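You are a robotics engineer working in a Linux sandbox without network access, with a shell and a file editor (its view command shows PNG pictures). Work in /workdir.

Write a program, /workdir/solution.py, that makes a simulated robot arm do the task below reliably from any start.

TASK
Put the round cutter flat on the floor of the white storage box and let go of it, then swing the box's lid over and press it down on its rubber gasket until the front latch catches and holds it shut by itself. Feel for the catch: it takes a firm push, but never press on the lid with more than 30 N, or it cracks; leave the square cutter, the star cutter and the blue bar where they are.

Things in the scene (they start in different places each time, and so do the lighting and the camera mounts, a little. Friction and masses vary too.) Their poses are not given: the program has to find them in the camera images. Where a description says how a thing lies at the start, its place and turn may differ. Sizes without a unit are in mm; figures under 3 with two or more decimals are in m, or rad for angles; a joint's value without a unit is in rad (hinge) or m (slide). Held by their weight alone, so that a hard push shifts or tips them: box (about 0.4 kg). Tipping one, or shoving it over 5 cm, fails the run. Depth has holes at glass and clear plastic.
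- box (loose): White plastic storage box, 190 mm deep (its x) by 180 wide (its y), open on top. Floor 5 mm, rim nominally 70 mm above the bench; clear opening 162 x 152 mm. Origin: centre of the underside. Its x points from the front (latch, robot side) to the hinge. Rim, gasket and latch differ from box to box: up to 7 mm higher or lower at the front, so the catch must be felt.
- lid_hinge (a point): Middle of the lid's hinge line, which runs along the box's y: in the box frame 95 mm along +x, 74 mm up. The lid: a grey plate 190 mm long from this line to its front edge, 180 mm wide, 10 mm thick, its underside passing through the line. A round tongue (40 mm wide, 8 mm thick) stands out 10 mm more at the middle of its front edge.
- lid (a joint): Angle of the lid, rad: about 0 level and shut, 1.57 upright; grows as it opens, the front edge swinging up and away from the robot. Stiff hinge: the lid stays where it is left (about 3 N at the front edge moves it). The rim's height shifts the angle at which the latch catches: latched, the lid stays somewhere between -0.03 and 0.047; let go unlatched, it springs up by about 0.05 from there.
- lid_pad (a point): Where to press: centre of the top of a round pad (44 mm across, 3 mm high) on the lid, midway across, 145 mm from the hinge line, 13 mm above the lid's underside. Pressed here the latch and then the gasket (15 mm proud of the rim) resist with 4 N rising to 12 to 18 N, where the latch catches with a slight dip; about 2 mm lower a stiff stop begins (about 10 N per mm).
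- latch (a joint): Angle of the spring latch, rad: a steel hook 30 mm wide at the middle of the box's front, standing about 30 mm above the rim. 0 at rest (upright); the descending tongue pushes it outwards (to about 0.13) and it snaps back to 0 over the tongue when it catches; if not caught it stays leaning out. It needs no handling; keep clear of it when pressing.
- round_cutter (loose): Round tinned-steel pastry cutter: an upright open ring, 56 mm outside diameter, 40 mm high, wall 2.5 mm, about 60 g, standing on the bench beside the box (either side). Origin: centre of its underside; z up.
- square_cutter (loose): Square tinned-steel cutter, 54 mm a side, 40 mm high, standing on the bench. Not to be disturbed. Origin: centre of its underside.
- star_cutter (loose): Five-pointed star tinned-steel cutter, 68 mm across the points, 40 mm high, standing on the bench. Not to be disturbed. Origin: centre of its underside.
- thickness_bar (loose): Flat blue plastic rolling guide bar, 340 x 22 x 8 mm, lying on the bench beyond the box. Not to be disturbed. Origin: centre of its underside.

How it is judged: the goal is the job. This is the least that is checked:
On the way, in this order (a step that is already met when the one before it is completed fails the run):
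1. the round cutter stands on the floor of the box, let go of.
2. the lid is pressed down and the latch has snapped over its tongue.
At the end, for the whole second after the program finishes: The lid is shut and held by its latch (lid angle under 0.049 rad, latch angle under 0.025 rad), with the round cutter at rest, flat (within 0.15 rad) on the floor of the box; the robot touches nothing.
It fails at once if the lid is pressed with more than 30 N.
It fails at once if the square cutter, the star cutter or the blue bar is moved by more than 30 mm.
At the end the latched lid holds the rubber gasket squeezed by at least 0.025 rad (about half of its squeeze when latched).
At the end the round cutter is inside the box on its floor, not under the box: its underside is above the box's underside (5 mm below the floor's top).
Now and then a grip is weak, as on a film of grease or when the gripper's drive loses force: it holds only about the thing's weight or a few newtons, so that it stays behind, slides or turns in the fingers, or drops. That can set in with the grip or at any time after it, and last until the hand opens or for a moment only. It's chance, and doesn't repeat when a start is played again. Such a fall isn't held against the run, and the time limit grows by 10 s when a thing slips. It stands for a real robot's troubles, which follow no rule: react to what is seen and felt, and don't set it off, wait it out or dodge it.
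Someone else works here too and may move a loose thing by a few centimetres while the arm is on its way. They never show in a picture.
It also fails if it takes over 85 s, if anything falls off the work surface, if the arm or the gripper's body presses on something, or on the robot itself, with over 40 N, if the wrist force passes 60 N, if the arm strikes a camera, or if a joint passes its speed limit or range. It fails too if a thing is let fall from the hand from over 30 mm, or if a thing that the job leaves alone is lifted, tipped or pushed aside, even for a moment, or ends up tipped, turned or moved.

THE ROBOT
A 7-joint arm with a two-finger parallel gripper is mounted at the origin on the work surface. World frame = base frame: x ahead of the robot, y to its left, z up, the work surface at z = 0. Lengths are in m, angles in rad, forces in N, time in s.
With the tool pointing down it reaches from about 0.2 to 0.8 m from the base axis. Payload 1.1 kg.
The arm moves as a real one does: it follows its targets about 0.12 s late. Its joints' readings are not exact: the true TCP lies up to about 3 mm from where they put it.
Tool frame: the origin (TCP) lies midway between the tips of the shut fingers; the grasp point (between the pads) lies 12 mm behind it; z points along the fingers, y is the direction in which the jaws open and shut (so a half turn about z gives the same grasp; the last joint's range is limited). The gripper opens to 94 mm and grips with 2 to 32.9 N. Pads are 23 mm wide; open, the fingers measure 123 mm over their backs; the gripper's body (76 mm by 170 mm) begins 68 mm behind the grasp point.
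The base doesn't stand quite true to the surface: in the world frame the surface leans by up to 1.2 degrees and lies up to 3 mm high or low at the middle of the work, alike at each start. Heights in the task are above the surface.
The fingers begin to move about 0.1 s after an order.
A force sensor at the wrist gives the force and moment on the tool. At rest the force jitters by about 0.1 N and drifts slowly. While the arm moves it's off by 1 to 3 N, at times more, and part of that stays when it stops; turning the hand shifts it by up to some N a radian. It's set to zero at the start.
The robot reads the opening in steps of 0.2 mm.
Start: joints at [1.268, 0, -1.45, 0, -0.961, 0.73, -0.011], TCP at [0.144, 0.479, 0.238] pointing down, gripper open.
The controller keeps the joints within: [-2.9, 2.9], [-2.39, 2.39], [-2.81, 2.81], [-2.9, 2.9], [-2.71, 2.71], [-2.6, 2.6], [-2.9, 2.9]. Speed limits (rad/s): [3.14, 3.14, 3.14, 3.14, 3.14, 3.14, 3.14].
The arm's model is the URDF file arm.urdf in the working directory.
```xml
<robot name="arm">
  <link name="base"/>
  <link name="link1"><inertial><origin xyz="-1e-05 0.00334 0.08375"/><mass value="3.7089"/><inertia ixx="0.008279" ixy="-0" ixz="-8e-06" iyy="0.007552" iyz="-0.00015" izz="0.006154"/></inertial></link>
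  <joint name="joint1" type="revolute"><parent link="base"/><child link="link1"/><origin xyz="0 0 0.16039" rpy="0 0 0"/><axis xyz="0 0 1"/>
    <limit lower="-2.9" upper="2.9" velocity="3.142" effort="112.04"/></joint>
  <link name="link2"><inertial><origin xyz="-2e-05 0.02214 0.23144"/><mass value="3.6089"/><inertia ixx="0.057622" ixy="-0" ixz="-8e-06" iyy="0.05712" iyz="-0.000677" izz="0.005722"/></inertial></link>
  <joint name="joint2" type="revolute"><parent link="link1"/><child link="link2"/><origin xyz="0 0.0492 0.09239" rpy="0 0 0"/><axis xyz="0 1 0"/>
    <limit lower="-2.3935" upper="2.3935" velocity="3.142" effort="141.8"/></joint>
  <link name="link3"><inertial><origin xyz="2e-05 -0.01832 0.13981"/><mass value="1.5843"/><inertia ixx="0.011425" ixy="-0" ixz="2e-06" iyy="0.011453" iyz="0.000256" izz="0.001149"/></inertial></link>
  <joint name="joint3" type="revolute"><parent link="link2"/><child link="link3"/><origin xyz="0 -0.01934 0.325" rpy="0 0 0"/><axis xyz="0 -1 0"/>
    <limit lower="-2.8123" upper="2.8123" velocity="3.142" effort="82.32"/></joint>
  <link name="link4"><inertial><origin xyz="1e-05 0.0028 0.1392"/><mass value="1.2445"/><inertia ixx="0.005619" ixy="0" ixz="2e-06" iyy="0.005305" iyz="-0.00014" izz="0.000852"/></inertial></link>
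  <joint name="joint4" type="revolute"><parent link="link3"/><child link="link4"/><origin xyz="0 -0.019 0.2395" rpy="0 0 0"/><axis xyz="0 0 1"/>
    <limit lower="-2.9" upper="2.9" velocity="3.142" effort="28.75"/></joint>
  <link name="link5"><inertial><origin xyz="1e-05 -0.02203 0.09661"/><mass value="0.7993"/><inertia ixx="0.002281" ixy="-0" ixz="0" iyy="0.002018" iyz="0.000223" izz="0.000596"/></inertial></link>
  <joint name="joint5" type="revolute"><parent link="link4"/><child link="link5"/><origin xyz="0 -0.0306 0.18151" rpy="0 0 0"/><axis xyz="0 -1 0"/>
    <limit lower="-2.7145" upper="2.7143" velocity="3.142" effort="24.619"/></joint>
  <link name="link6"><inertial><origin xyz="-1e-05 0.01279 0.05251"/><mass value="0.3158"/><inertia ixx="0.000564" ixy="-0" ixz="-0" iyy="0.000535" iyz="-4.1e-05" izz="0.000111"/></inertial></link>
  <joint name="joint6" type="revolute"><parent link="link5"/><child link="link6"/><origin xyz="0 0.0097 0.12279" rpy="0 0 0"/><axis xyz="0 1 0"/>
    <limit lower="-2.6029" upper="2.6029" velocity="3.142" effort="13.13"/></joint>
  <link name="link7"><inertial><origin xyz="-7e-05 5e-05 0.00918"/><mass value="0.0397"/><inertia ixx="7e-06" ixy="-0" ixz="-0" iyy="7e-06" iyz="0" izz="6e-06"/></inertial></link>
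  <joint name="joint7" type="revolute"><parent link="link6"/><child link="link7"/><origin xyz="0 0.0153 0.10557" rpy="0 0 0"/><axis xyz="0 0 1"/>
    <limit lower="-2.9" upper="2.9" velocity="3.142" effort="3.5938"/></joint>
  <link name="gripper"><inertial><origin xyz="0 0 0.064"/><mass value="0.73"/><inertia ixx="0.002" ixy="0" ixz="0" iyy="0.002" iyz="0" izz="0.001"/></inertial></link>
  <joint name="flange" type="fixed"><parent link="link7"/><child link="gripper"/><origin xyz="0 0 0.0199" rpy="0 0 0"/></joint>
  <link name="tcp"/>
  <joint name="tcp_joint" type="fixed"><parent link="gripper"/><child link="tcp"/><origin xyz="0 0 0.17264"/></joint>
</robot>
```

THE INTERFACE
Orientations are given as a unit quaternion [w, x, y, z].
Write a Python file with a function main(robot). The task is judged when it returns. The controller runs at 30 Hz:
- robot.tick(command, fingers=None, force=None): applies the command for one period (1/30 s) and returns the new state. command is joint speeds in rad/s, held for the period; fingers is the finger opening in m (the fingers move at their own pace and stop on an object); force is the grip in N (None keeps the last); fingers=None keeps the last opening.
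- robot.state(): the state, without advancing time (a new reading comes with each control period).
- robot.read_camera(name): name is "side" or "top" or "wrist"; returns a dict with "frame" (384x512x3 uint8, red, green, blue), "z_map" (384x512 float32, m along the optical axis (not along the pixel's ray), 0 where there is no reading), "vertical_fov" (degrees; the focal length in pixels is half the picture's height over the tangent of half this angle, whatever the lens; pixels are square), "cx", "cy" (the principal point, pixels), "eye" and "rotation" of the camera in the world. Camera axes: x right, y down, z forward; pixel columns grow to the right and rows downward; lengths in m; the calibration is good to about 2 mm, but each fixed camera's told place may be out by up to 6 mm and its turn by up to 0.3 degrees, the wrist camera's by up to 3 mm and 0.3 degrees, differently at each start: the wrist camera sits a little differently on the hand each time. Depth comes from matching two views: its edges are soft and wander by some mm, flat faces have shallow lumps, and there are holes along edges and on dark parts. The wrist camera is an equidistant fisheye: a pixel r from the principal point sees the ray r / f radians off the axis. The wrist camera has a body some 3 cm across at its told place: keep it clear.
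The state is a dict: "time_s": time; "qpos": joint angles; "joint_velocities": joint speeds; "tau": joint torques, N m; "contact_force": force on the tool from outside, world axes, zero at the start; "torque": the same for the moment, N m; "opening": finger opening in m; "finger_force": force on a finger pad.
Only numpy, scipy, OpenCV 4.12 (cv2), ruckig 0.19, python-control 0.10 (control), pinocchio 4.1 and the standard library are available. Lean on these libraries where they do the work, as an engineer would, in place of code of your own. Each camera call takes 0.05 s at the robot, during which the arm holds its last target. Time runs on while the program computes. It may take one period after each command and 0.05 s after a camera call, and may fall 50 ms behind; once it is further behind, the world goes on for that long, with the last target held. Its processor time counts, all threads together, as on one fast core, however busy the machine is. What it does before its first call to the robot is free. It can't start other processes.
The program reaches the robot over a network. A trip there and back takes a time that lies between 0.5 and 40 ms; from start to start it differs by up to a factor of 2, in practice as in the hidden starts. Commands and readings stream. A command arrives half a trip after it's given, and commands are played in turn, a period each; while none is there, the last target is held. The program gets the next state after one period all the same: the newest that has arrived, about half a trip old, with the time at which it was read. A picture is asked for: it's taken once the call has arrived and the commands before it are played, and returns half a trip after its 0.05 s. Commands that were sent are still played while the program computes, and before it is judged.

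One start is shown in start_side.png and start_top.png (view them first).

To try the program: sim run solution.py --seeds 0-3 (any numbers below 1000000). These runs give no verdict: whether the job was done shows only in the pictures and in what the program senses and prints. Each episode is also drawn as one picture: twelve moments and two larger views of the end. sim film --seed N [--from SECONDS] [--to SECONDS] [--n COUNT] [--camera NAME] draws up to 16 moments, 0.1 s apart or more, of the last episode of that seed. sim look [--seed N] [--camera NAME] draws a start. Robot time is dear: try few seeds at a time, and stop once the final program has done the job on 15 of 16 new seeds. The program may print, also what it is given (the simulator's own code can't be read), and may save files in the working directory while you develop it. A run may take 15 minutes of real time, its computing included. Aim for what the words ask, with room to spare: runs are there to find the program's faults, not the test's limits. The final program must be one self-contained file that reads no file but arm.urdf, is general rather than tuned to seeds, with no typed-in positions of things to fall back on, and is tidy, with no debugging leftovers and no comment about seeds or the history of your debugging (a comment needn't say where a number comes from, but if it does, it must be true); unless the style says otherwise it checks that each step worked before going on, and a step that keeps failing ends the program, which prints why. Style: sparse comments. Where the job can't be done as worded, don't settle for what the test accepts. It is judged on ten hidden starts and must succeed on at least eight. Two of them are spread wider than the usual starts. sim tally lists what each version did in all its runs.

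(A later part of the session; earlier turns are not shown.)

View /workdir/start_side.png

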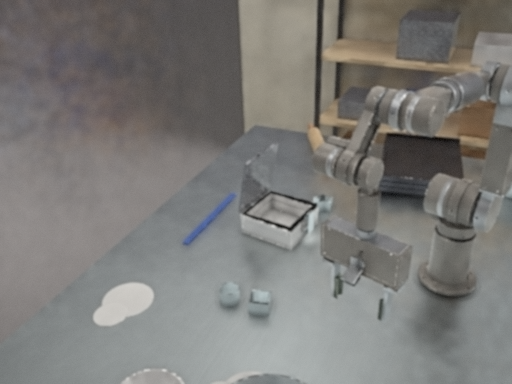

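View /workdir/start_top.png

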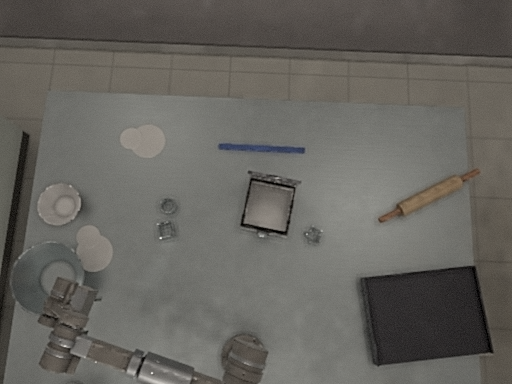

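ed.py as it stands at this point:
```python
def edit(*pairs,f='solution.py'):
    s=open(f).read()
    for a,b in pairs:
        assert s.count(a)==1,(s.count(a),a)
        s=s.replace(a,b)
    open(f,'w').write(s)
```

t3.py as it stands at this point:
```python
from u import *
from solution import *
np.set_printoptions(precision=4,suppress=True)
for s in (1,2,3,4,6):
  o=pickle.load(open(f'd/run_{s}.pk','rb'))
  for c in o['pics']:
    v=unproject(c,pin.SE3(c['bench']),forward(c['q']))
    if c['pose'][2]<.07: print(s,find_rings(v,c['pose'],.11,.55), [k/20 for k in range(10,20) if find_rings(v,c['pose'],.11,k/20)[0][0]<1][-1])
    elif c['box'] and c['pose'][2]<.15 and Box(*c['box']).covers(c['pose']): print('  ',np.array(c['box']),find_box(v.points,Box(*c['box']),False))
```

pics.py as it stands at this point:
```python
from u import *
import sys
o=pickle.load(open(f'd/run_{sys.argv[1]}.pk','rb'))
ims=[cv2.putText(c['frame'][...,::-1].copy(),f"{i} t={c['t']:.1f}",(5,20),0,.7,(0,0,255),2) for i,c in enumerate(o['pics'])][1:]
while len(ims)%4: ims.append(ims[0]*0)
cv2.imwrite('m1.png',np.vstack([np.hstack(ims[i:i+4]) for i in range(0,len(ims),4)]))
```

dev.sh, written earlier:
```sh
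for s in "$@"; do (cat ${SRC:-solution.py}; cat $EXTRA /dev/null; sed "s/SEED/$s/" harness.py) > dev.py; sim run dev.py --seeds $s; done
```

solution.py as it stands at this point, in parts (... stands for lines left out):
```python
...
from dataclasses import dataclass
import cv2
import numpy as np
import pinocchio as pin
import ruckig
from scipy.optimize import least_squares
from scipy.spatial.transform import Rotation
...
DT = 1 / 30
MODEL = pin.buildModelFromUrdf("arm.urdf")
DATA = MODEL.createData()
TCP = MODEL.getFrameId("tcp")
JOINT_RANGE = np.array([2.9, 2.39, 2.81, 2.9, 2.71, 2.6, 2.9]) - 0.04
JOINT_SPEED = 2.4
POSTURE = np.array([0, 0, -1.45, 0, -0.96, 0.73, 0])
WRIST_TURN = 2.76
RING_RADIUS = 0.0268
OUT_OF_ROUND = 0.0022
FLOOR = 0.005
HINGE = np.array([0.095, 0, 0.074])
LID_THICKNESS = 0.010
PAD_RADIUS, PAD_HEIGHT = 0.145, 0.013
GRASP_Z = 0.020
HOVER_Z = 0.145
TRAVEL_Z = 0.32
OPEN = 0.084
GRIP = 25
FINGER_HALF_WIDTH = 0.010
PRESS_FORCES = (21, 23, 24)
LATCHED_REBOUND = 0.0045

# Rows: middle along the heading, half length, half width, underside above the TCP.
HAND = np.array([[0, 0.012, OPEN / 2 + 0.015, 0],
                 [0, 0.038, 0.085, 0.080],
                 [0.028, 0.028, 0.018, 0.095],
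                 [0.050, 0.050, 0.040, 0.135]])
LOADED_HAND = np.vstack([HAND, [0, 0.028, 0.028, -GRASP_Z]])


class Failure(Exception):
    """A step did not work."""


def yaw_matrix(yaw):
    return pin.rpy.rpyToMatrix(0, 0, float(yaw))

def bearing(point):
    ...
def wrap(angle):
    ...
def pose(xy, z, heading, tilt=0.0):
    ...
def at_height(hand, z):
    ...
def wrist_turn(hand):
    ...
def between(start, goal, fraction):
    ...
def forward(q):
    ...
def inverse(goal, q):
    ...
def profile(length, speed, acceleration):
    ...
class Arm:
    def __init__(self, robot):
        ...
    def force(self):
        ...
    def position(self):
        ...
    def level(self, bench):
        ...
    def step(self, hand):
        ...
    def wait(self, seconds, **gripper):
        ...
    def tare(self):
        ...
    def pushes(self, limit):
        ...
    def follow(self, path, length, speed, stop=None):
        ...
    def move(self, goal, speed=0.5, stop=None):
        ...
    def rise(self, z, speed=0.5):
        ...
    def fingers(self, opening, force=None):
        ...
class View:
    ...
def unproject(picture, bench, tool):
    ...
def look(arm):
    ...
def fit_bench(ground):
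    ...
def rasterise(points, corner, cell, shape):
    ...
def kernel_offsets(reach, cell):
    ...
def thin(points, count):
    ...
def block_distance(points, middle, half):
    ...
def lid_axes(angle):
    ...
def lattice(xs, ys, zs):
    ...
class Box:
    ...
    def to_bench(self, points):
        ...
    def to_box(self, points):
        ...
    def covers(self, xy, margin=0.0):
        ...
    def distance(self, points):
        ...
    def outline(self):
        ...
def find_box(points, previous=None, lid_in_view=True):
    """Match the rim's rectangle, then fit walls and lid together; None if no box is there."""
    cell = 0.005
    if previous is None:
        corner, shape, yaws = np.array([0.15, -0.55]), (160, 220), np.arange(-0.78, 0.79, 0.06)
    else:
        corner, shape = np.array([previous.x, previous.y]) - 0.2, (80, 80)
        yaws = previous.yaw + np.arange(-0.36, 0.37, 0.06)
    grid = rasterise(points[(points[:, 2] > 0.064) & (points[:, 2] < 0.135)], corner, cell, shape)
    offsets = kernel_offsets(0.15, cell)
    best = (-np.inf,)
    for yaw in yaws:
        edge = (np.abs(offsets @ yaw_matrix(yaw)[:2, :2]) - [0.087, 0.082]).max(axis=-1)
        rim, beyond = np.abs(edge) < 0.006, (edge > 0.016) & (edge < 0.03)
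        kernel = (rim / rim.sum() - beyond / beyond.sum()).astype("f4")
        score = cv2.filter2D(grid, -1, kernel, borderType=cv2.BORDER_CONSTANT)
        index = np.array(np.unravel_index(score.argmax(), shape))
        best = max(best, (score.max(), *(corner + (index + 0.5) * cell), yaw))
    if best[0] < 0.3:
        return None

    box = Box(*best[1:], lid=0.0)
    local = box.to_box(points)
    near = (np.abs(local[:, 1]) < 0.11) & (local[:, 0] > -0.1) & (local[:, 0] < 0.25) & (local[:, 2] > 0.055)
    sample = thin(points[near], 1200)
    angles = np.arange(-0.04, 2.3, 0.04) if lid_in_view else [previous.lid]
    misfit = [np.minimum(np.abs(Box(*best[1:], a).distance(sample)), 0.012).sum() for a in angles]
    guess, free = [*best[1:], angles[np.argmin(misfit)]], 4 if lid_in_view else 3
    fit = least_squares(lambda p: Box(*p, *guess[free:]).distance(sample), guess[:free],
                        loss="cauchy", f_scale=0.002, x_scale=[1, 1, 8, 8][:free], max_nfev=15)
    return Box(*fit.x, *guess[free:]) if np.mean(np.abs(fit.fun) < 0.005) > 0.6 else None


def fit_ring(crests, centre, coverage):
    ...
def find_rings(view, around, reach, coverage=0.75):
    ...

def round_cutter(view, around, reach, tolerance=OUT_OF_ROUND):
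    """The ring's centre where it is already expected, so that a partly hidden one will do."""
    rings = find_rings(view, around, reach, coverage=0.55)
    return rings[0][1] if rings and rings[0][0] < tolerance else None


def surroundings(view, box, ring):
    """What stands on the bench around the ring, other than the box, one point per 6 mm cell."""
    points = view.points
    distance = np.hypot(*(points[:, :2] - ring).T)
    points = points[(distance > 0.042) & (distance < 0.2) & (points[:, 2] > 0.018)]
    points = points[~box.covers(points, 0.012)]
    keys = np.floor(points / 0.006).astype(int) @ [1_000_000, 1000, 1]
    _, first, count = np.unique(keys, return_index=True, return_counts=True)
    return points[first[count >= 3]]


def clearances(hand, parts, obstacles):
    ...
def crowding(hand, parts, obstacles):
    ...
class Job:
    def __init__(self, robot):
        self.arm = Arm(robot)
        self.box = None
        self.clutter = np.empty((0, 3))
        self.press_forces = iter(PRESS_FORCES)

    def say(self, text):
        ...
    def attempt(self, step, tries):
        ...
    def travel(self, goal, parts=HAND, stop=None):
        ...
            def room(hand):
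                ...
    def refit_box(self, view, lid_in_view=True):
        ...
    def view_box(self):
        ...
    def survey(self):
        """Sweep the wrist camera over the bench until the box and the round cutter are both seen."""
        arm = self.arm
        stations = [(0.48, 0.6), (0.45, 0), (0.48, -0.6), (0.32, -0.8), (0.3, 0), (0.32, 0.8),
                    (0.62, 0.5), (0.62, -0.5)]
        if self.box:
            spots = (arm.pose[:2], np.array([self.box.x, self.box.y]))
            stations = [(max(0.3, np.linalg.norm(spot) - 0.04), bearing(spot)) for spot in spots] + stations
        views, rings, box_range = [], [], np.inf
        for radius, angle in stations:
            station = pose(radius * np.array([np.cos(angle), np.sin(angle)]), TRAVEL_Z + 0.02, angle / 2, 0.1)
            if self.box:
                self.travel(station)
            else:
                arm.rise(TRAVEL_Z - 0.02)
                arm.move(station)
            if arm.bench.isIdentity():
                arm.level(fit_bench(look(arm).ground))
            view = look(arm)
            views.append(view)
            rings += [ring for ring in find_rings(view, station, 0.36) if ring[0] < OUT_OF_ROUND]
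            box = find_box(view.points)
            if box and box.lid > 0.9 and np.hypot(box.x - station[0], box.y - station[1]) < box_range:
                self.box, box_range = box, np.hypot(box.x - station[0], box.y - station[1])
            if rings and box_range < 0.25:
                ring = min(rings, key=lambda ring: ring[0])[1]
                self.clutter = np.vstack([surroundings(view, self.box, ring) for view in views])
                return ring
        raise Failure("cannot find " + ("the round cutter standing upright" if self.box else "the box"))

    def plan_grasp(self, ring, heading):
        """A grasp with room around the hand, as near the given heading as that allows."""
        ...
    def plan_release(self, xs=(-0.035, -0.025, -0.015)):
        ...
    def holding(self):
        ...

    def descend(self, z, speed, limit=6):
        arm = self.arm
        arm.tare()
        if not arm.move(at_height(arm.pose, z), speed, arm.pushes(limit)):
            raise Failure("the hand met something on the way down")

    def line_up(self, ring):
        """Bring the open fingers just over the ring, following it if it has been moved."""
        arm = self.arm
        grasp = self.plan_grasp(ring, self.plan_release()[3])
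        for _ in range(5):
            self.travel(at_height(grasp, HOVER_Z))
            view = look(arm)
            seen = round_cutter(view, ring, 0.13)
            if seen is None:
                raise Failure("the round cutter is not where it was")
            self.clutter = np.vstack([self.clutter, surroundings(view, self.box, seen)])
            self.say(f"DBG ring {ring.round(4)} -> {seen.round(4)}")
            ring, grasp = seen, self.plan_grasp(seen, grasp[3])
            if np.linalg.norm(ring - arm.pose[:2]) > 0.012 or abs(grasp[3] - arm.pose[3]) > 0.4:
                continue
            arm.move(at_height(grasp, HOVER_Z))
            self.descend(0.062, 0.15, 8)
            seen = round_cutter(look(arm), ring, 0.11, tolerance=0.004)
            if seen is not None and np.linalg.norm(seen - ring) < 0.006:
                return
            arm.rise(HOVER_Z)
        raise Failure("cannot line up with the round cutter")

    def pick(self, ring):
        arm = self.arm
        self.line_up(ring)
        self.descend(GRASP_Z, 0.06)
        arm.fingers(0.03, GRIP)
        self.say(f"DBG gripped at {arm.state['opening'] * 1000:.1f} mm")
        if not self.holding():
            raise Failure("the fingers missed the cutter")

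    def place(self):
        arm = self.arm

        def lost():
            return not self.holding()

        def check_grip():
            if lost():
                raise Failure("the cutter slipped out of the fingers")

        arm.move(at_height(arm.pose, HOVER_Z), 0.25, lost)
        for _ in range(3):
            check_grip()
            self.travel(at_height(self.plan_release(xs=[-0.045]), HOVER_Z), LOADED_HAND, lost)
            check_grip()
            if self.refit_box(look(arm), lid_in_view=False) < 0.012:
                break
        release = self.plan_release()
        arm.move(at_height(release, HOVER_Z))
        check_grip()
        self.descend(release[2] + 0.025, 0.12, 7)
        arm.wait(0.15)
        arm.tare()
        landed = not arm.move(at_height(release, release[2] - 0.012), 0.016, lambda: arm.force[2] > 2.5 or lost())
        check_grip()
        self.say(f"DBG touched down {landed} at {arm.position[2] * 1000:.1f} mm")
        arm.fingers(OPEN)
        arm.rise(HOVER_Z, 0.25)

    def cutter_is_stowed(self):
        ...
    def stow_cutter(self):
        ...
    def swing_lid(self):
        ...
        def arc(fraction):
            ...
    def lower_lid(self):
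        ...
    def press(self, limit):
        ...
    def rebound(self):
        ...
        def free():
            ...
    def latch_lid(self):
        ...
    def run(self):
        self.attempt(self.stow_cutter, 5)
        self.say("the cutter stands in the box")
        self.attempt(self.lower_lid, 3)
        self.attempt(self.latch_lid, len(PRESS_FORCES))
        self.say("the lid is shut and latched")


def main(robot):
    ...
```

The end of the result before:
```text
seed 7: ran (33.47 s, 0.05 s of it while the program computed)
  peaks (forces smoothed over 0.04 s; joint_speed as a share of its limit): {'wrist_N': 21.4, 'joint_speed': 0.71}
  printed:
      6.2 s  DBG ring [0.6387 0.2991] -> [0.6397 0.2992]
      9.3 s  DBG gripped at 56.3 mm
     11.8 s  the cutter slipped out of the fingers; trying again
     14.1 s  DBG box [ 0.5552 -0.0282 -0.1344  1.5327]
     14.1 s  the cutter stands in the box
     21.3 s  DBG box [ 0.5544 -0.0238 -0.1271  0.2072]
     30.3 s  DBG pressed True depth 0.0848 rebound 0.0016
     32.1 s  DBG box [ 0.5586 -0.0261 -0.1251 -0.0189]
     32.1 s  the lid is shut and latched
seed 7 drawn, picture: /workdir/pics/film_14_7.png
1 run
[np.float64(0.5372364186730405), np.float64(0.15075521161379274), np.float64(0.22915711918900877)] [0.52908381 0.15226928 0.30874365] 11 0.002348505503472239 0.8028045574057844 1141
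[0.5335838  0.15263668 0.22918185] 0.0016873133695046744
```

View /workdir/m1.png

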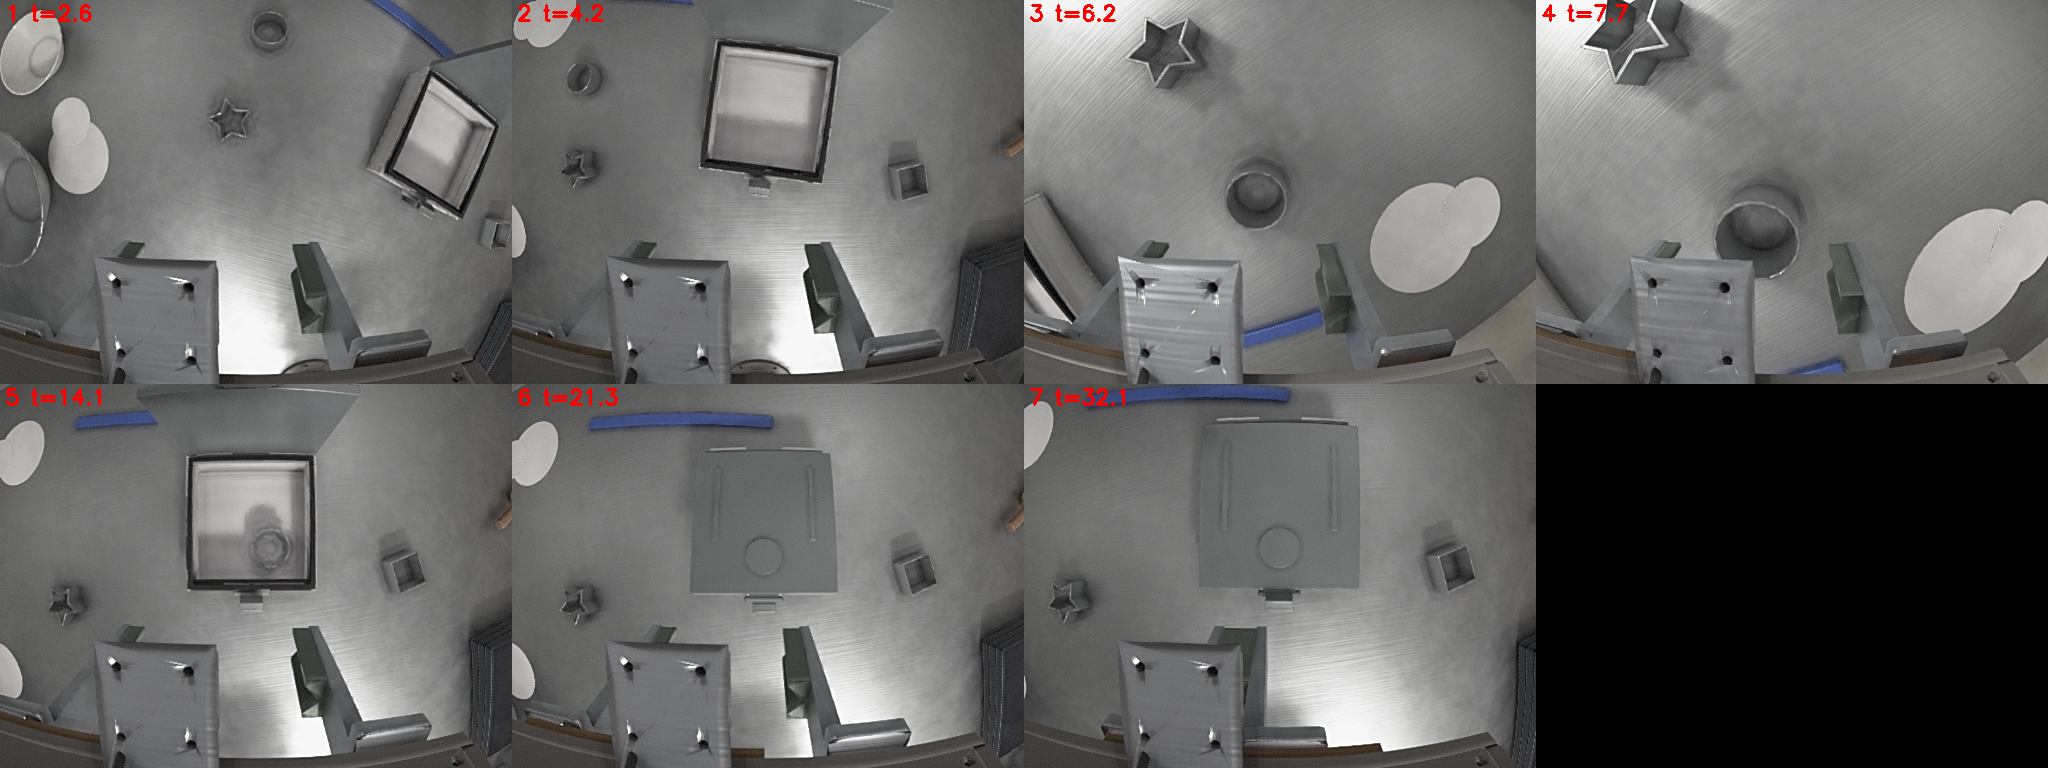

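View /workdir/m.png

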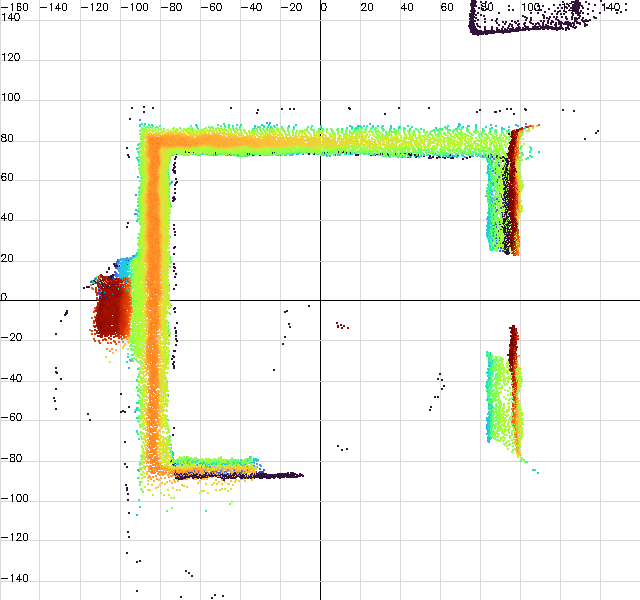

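```bash
cd /workdir; python - <<'E'
from ed import edit
edit(("""    fit = least_squares(lambda p: Box(*p, *guess[free:]).distance(sample), guess[:free],
                        loss="cauchy", f_scale=0.002, x_scale=[1, 1, 8, 8][:free], max_nfev=15)
    return Box(*fit.x, *guess[free:]) if np.mean(np.abs(fit.fun) < 0.005) > 0.6 else None
""","""    # Points are first only drawn into the solid, so that none settles on the wrong face of a wall.
    for inside in (0, -np.inf):
        fit = least_squares(lambda p: np.maximum(Box(*p, *guess[free:]).distance(sample), inside), guess[:free],
                            loss="cauchy", f_scale=0.002, x_scale=[0.003, 0.003, 0.02, 0.02][:free], max_nfev=10)
        guess[:free] = fit.x
    return Box(*guess) if np.mean(np.abs(fit.fun) < 0.005) > 0.6 else None
"""),
("def surroundings(",'''def lying_cutter(view, box):
    """Centre and axis direction of the ring lying on its side, or None."""
    points = view.points[(view.points[:, 2] > 0.035) & (view.points[:, 2] < 0.07)]
    points = points[box.distance(points) > 0.007]
    corner, cell = np.array([0, -0.7]), 0.005
    tops = rasterise(points[points[:, 2] > 0.048], corner, cell, (200, 280)).astype(np.uint8)
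    tops = cv2.morphologyEx(tops, cv2.MORPH_OPEN, np.ones((3, 3), np.uint8))
    _, _, stats, middles = cv2.connectedComponentsWithStats(tops)

    def misfit(p, patch):
        along, across, up = ((patch - p[:3]) @ yaw_matrix(p[3])).T
        return np.hypot(np.hypot(across, up) - 0.028, np.maximum(np.abs(along) - 0.02, 0))

    for (_, _, width, length, area), middle in zip(stats[1:], middles[1:]):
        if max(width, length) * cell < 0.075 and area * cell ** 2 > 0.0008:
            xy = corner + (middle[::-1] + 0.5) * cell
            patch = thin(points[np.hypot(*(points[:, :2] - xy).T) < 0.032], 300)
            fit = min((least_squares(misfit, [*xy, 0.03, axis], args=(patch,), loss="soft_l1", f_scale=0.001,
                                     x_scale=[0.003, 0.003, 0.003, 0.2], max_nfev=20)
                       for axis in np.arange(4) * np.pi / 4), key=lambda result: result.cost)
            if np.mean(fit.fun < 0.0025) > 0.7 and 0.02 < fit.x[2] < 0.04:
                return fit.x[:3], fit.x[3]
    return None


def surroundings('''),
("""                return ring
        raise""","""                return ring
            lying = self.handled and not rings and lying_cutter(view, self.box)
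            if lying:
                self.stand_up(lying[0])
                raise Failure("the cutter had fallen on its side")
        raise"""),
("        self.clutter = np.empty((0, 3))\n","        self.clutter = np.empty((0, 3))\n        self.handled = False\n"),
("""        arm.fingers(0.03, GRIP)
""","""        self.handled = True
        arm.fingers(0.03, GRIP)
        if self.holding() and arm.state["finger_force"] < GRIP / 2:
            self.say("the grip is weak; gripping again")
            arm.fingers(OPEN)
            arm.fingers(0.03, GRIP)
"""),
("    def line_up(self, ring):",'''    def stand_up(self, centre):
        """Tip the lying ring onto one end by pushing the top of the other end forwards and up."""
        arm = self.arm
        arm.wait(DT, fingers=0.0)
        station = centre[:2] * (1 - 0.04 / np.linalg.norm(centre[:2]))
        self.travel(pose(station, TRAVEL_Z - 0.02, bearing(centre), 0.1))
        view = look(arm)
        lying = lying_cutter(view, self.box)
        if lying is None:
            raise Failure("the cutter has rolled away")
        centre, axis = lying
        obstacles = np.vstack([self.box.outline(), surroundings(view, self.box, centre[:2])])

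        options = []
        for direction in (axis, axis + np.pi):
            ahead = yaw_matrix(direction)[:, 0]
            landing = np.r_[centre[:2] + 0.048 * ahead[:2], 0, direction, 0]
            for turn in wrap(direction - bearing(centre) + np.array([0, np.pi])):
                stroke = [np.r_[centre + along * ahead + [0, 0, up], bearing(centre) + turn, 0]
                          for along, up in ((-0.037, 0.014), (-0.028, 0.014), (-0.008, 0.030), (0.022, 0.034))]
                room = min(clearances(hand, SHUT_HAND, obstacles).min() for hand in stroke)
                if abs(turn) < WRIST_TURN - 0.1 and room > 0.002:
                    options.append((crowding(landing, STANDING_RING, obstacles) + np.exp(-room / 0.008), stroke))
        if not options:
            raise Failure("there is no room to stand the cutter up")
        stroke = min(options, key=lambda option: option[0])[1]
        self.say(f"DBG lying {centre.round(3)} {axis:.2f} {[round(o[0], 2) for o in options]}")
        self.travel(at_height(stroke[0], HOVER_Z), SHUT_HAND)
        arm.wait(0.15)
        self.descend(stroke[0][2], 0.08)
        for hand in stroke[1:]:
            if not arm.move(hand, 0.06, arm.pushes(4)):
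                break
        arm.rise(HOVER_Z, 0.25)

    def line_up(self, ring):'''),
("LOADED_HAND = np.vstack([HAND, [0, 0.028, 0.028, -GRASP_Z]])\n","""LOADED_HAND = np.vstack([HAND, [0, 0.028, 0.028, -GRASP_Z]])
SHUT_HAND = np.vstack([[0, FINGER_HALF_WIDTH, 0.015, 0], HAND[1:]])
STANDING_RING = np.array([[0, 0.028, 0.015, 0]])
"""),
("self.attempt(self.stow_cutter, 5)","self.attempt(self.stow_cutter, 6)"),
)
E
python t3.py | grep Box
cat > drop.py <<'E'

_pl=Job.place
_done=[]
def _p(j):
    if _done: return _pl(j)
    _done.append(1); a=j.arm
    a.rise(HOVER_Z); r=j.plan_release([-0.045])
    g=pose(j.box.to_bench([-0.03,DROPY,0]),HOVER_Z,r[3]); g[3]=bearing(g)+wrist_turn(r)
    j.travel(g,LOADED_HAND); a.wait(0.3); a.fingers(0.094)
    raise Failure("TEST drop")
Job.place=_p
DROPY=0.072
E
EXTRA=drop.py bash dev.sh 7; python pics.py 7
```

View /workdir/m1.png

```text
   [0.5297 0.1533 0.2292 1.4987] Box(x=np.float64(0.5335860317530582), y=np.float64(0.1526371956657321), yaw=np.float64(0.229223475543868), lid=np.float64(1.4987025823529045))
   [0.5336 0.1527 0.2289 1.5017] Box(x=np.float64(0.5334520211027476), y=np.float64(0.15243398499535976), yaw=np.float64(0.23052386738199512), lid=np.float64(1.5016635855915335))
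   [ 0.5813  0.0154 -0.2043  1.5052] Box(x=np.float64(0.5877564516250545), y=np.float64(0.019306701953016668), yaw=np.float64(-0.19642038244490945), lid=np.float64(1.5051819863369866))
   [0.5397 0.0212 0.0436 1.6409] Box(x=np.float64(0.5412957744007243), y=np.float64(0.02086334221178289), yaw=np.float64(0.03742564351909048), lid=np.float64(1.6408947768734563))
   [ 0.562   0.1047 -0.2026  1.6304] Box(x=np.float64(0.5609310750187917), y=np.float64(0.10667182791318765), yaw=np.float64(-0.20459517642518593), lid=np.float64(1.6303735602922556))
   [ 0.5151  0.0926 -0.0647  1.3807] Box(x=np.float64(0.5169074337817249), y=np.float64(0.09507155679790322), yaw=np.float64(-0.05396017130215434), lid=np.float64(1.3807016617521304))
seed 7: ran (37.29 s, 0.47 s of it while the program computed)
  peaks (forces smoothed over 0.04 s; joint_speed as a share of its limit): {'wrist_N': 2.04, 'joint_speed': 0.71}
  printed:
      6.3 s  DBG ring [0.6387 0.2991] -> [0.6398 0.2994]
      9.5 s  DBG gripped at 55.8 mm
     12.4 s  TEST drop; trying again
     14.7 s  DBG box [ 0.5559 -0.0232 -0.1347  1.5327]
     16.9 s  DBG lying [0.543 0.001 0.032] 1.59 [np.float64(1.35), np.float64(1.35)]
     22.5 s  the cutter had fallen on its side; trying again
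     24.2 s  DBG box [ 0.5551 -0.0282 -0.1321  1.5335]
     26.4 s  there is no room to stand the cutter up; trying again
     27.4 s  DBG box [ 0.5556 -0.0273 -0.1344  1.5302]
     29.6 s  there is no room to stand the cutter up; trying again
     30.6 s  DBG box [ 0.5556 -0.0258 -0.1334  1.5327]
     32.7 s  there is no room to stand the cutter up; trying again
     33.7 s  DBG box [ 0.5548 -0.0285 -0.1328  1.5353]
     35.9 s  giving up: there is no room to stand the cutter up
seed 7 drawn, picture: /workdir/pics/film_15_7.png
1 run
```

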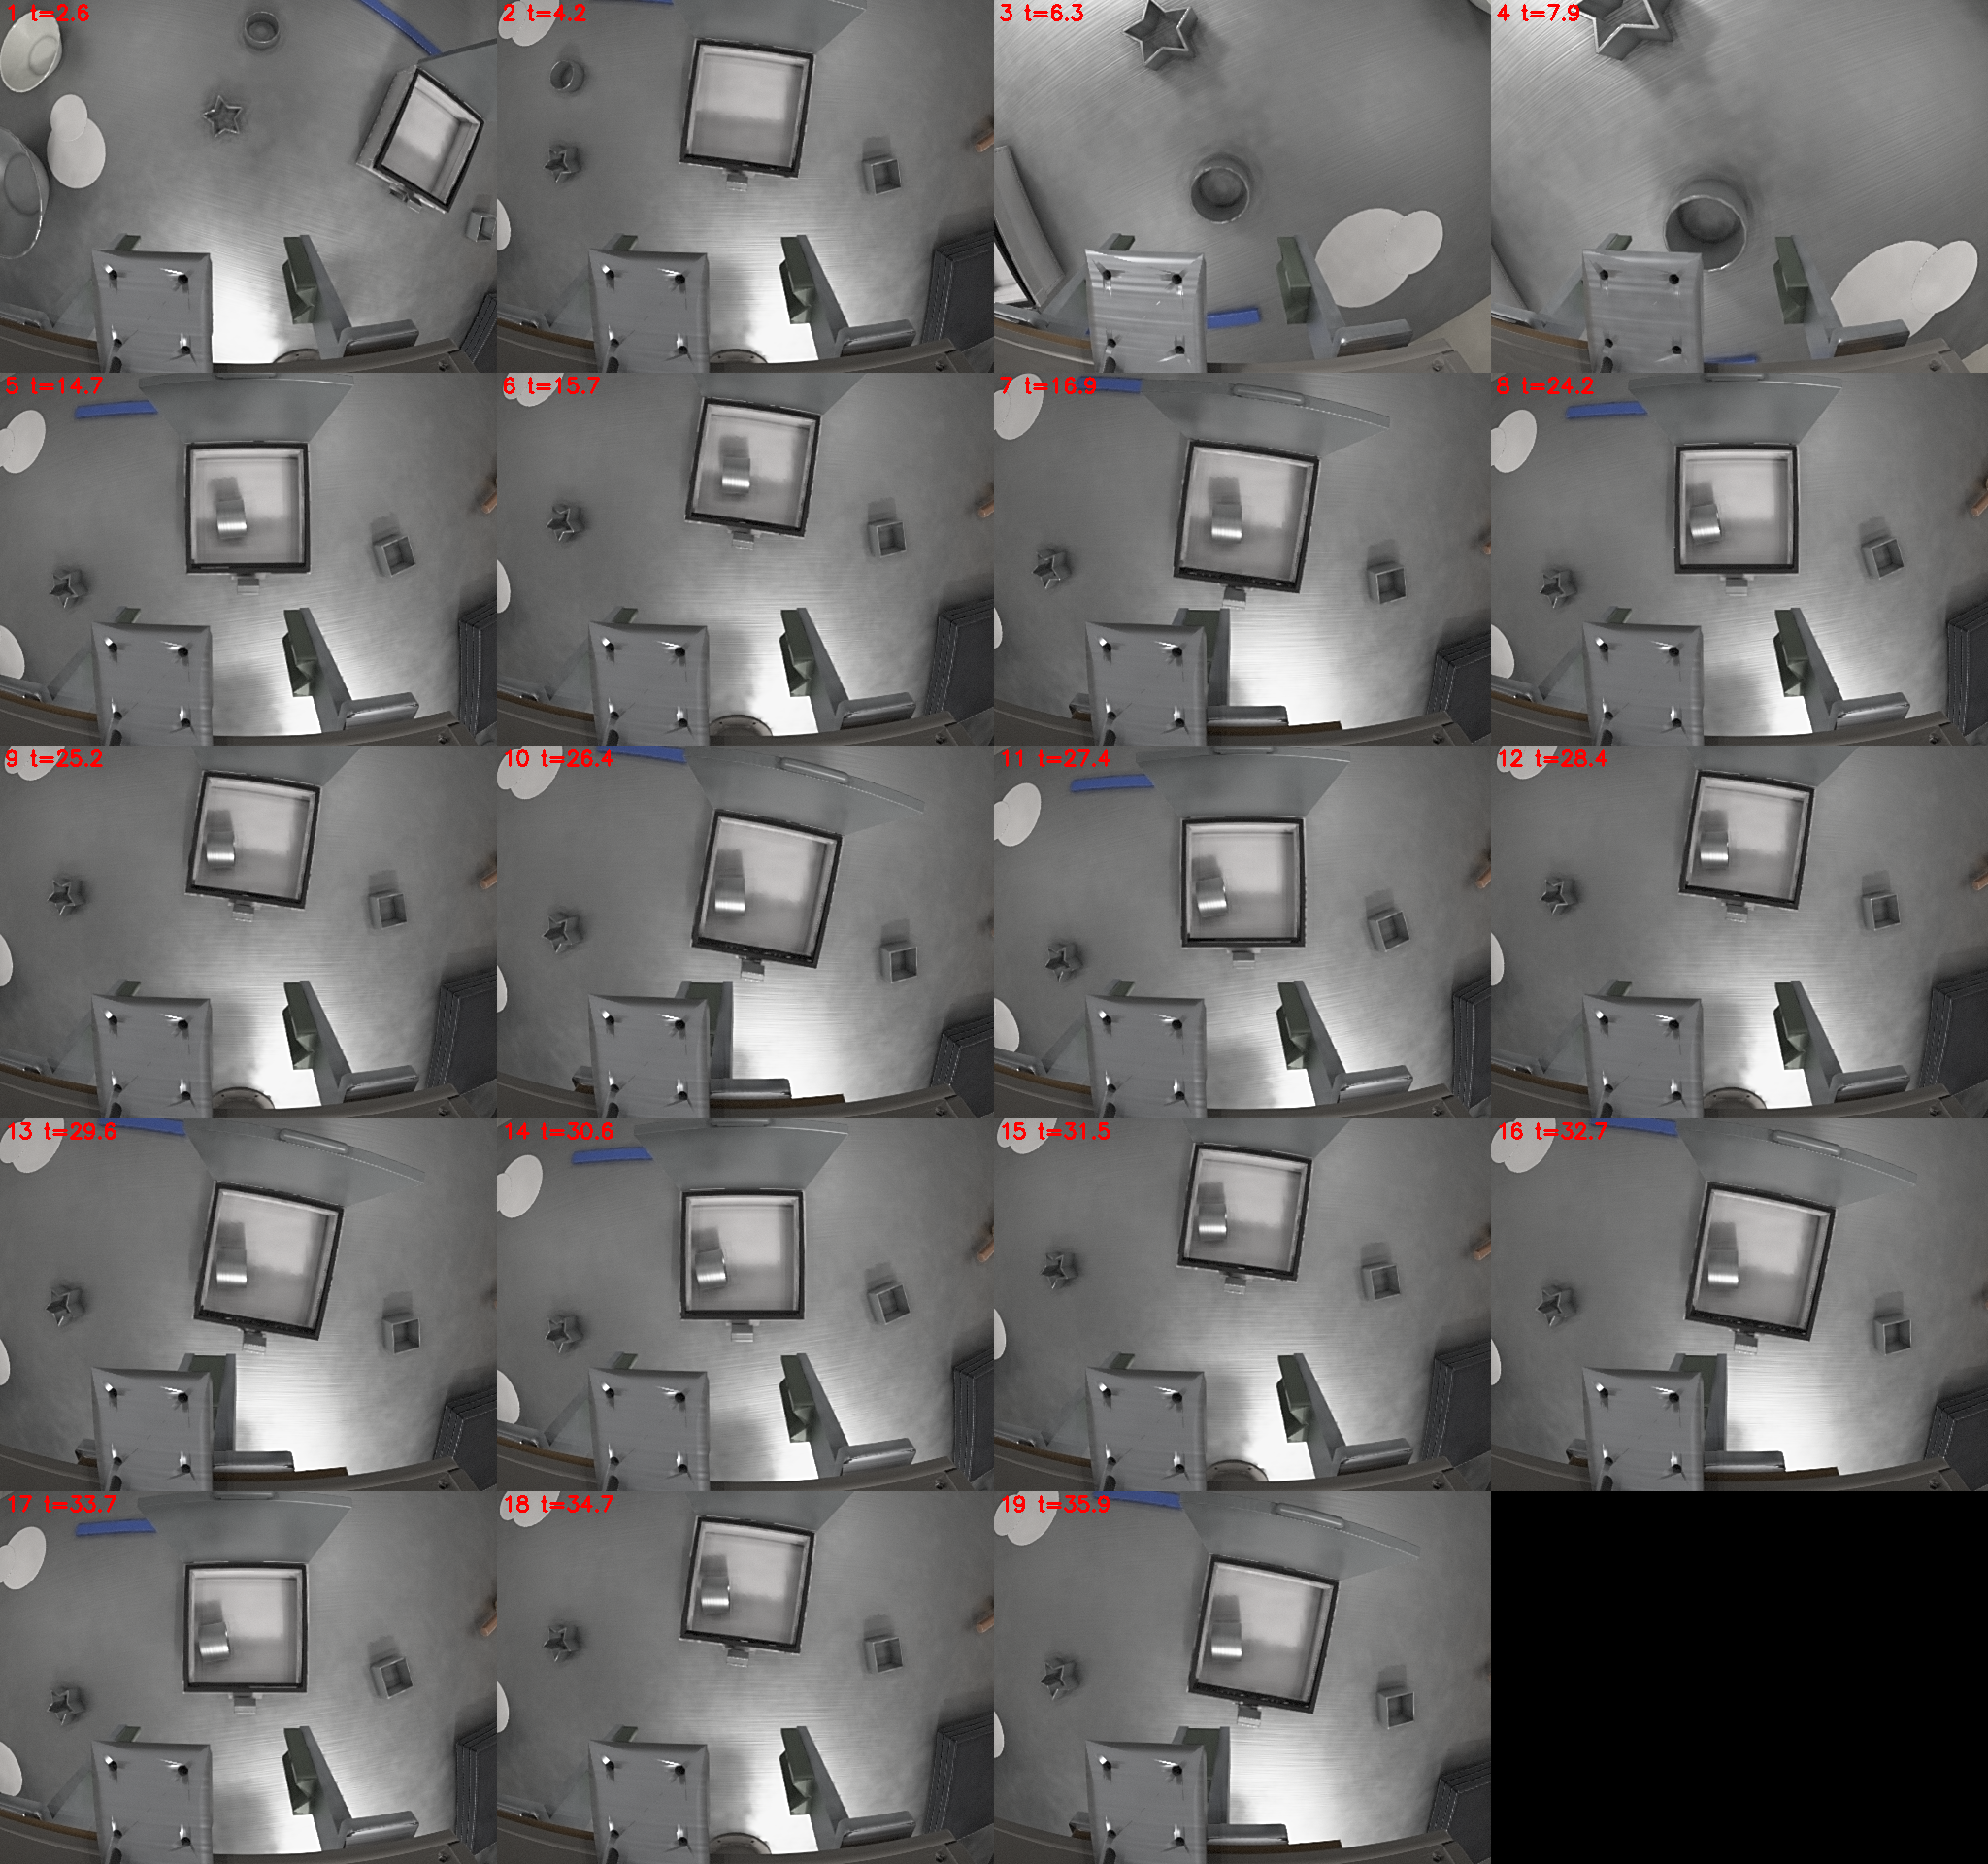

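```bash
cd /workdir; python - <<'E'
from ed import edit
s=open('solution.py').read()
old=s[s.index("    def stand_up(self, centre):"):s.index("    def line_up(self, ring):")]
new='''    def plan_stroke(self, centre, axis, obstacles, points):
        """Hand poses through (along the axis, up) points, towards a side where the ring has room to fall."""
        options = []
        for direction in (axis, axis + np.pi):
            ahead = yaw_matrix(direction)[:, 0]
            landing = clearances(pose(centre + 0.04 * ahead, 0, direction), FALLING_RING, obstacles).min()
            for turn in wrap(direction - bearing(centre) + np.arange(4) * np.pi / 2):
                stroke = [np.r_[centre + along * ahead + [0, 0, up], bearing(centre) + turn, 0] for along, up in points]
                room = min(landing, *(clearances(hand, SHUT_HAND, obstacles).min() for hand in stroke))
                if abs(turn) < WRIST_TURN - 0.1 and room > 0.003:
                    options.append((min(room, 0.02) - 0.001 * abs(turn), stroke))
        return max(options, key=lambda option: option[0])[1] if options else None

    def stand_up(self, centre):
        """Tip the lying ring onto one end, first dragging it clear if the fingers do not fit behind it."""
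        arm = self.arm
        arm.wait(DT, fingers=0.0)
        for _ in range(3):
            station = centre[:2] * (1 - 0.04 / np.linalg.norm(centre[:2]))
            self.travel(pose(station, TRAVEL_Z - 0.02, bearing(centre), 0.1))
            view = look(arm)
            lying = lying_cutter(view, self.box)
            if lying is None:
                return
            centre, axis = lying
            obstacles = np.vstack([self.box.outline(), surroundings(view, self.box, centre[:2])])
            push = self.plan_stroke(centre, axis, obstacles, TIPPING_STROKE)
            stroke = push or self.plan_stroke(centre, axis, obstacles, DRAGGING_STROKE)
            if stroke is None:
                raise Failure("there is no room to stand the cutter up")
            self.say(f"DBG lying {self.box.to_box(centre).round(3)} {axis:.2f} push {bool(push)}")
            self.travel(at_height(stroke[0], HOVER_Z), SHUT_HAND)
            arm.wait(0.15)
            self.descend(stroke[0][2], 0.1)
            if not push:
                self.touch_down(stroke[0][2] - 0.012, 0.006)
                stroke = [at_height(hand, arm.pose[2]) for hand in stroke]
            for hand in stroke[1:]:
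                if not arm.move(hand, 0.05, arm.pushes(5 if push else 15)):
                    break
            arm.rise(HOVER_Z, 0.25)

'''
edit((old,new),
("STANDING_RING = np.array([[0, 0.028, 0.015, 0]])\n","""FALLING_RING = np.array([[0, 0.022, 0.018, 0]])

# Fingertip paths from the centre of a ring lying on its side: (along its axis, up).
TIPPING_STROKE = ((-0.040, 0.014), (-0.030, 0.014), (-0.010, 0.030), (0.020, 0.034))
DRAGGING_STROKE = ((0, 0.034), (0.035, 0.034))
"""),
("    def plan_stroke(",'''    def touch_down(self, lowest, speed):
        arm = self.arm
        arm.wait(0.15)
        arm.tare()
        if arm.move(at_height(arm.pose, lowest), speed, lambda: arm.force[2] > 2.5):
            raise Failure("nothing was felt under the hand")

    def plan_stroke('''),
("""        arm.wait(0.15)
        arm.tare()
        landed = not arm.move(at_height(release, release[2] - 0.012), 0.016, lambda: arm.force[2] > 2.5 or lost())
        check_grip()
        self.say(f"DBG touched down {landed} at {arm.position[2] * 1000:.1f} mm")
""","""        check_grip()
        self.touch_down(release[2] - 0.012, 0.016)
        self.say(f"DBG touched down at {arm.position[2] * 1000:.1f} mm")
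"""),
)
E
EXTRA=drop.py bash dev.sh 7; python pics.py 7
```

View /workdir/m1.png

```text
seed 7: stopped at 85.00 s: out of time (85.0 s, 0.45 s of it while the program computed)
  peaks (forces smoothed over 0.04 s; joint_speed as a share of its limit): {'wrist_N': 18.09, 'joint_speed': 0.71}
  printed:
      6.3 s  DBG ring [0.6387 0.2991] -> [0.6398 0.2994]
      9.5 s  DBG gripped at 55.8 mm
     12.4 s  TEST drop; trying again
     14.7 s  DBG box [ 0.5559 -0.0232 -0.1347  1.5327]
     16.9 s  DBG lying [-0.017  0.026  0.031] 1.61 push False
     23.8 s  DBG lying [-0.013  0.001  0.032] 1.55 push True
     31.0 s  DBG lying [-0.011 -0.021  0.031] 1.54 push True
     36.4 s  the cutter had fallen on its side; trying again
     38.0 s  DBG box [ 0.5556 -0.0255 -0.1339  1.5324]
     40.2 s  DBG lying [-0.014 -0.006  0.032] 1.59 push True
     47.4 s  DBG lying [-0.011 -0.027  0.032] 1.63 push False
     54.0 s  DBG lying [-0.012 -0.015  0.032] 1.52 push True
     59.6 s  the cutter had fallen on its side; trying again
     61.2 s  DBG box [ 0.5555 -0.0255 -0.1356  1.5327]
     63.4 s  there is no room to stand the cutter up; trying again
     64.4 s  DBG box [ 0.5558 -0.0242 -0.1345  1.5321]
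     66.5 s  there is no room to stand the cutter up; trying again
     67.5 s  DBG box [ 0.5555 -0.0239 -0.1345  1.5338]
     69.7 s  DBG lying [-0.013  0.007  0.032] 1.59 push True
     76.9 s  DBG lying [-0.01  -0.015  0.032] 1.58 push False
     84.1 s  DBG lying [-0.013  0.018  0.031] 1.58 push True
seed 7 drawn, picture: /workdir/pics/film_16_7.png
1 run
```

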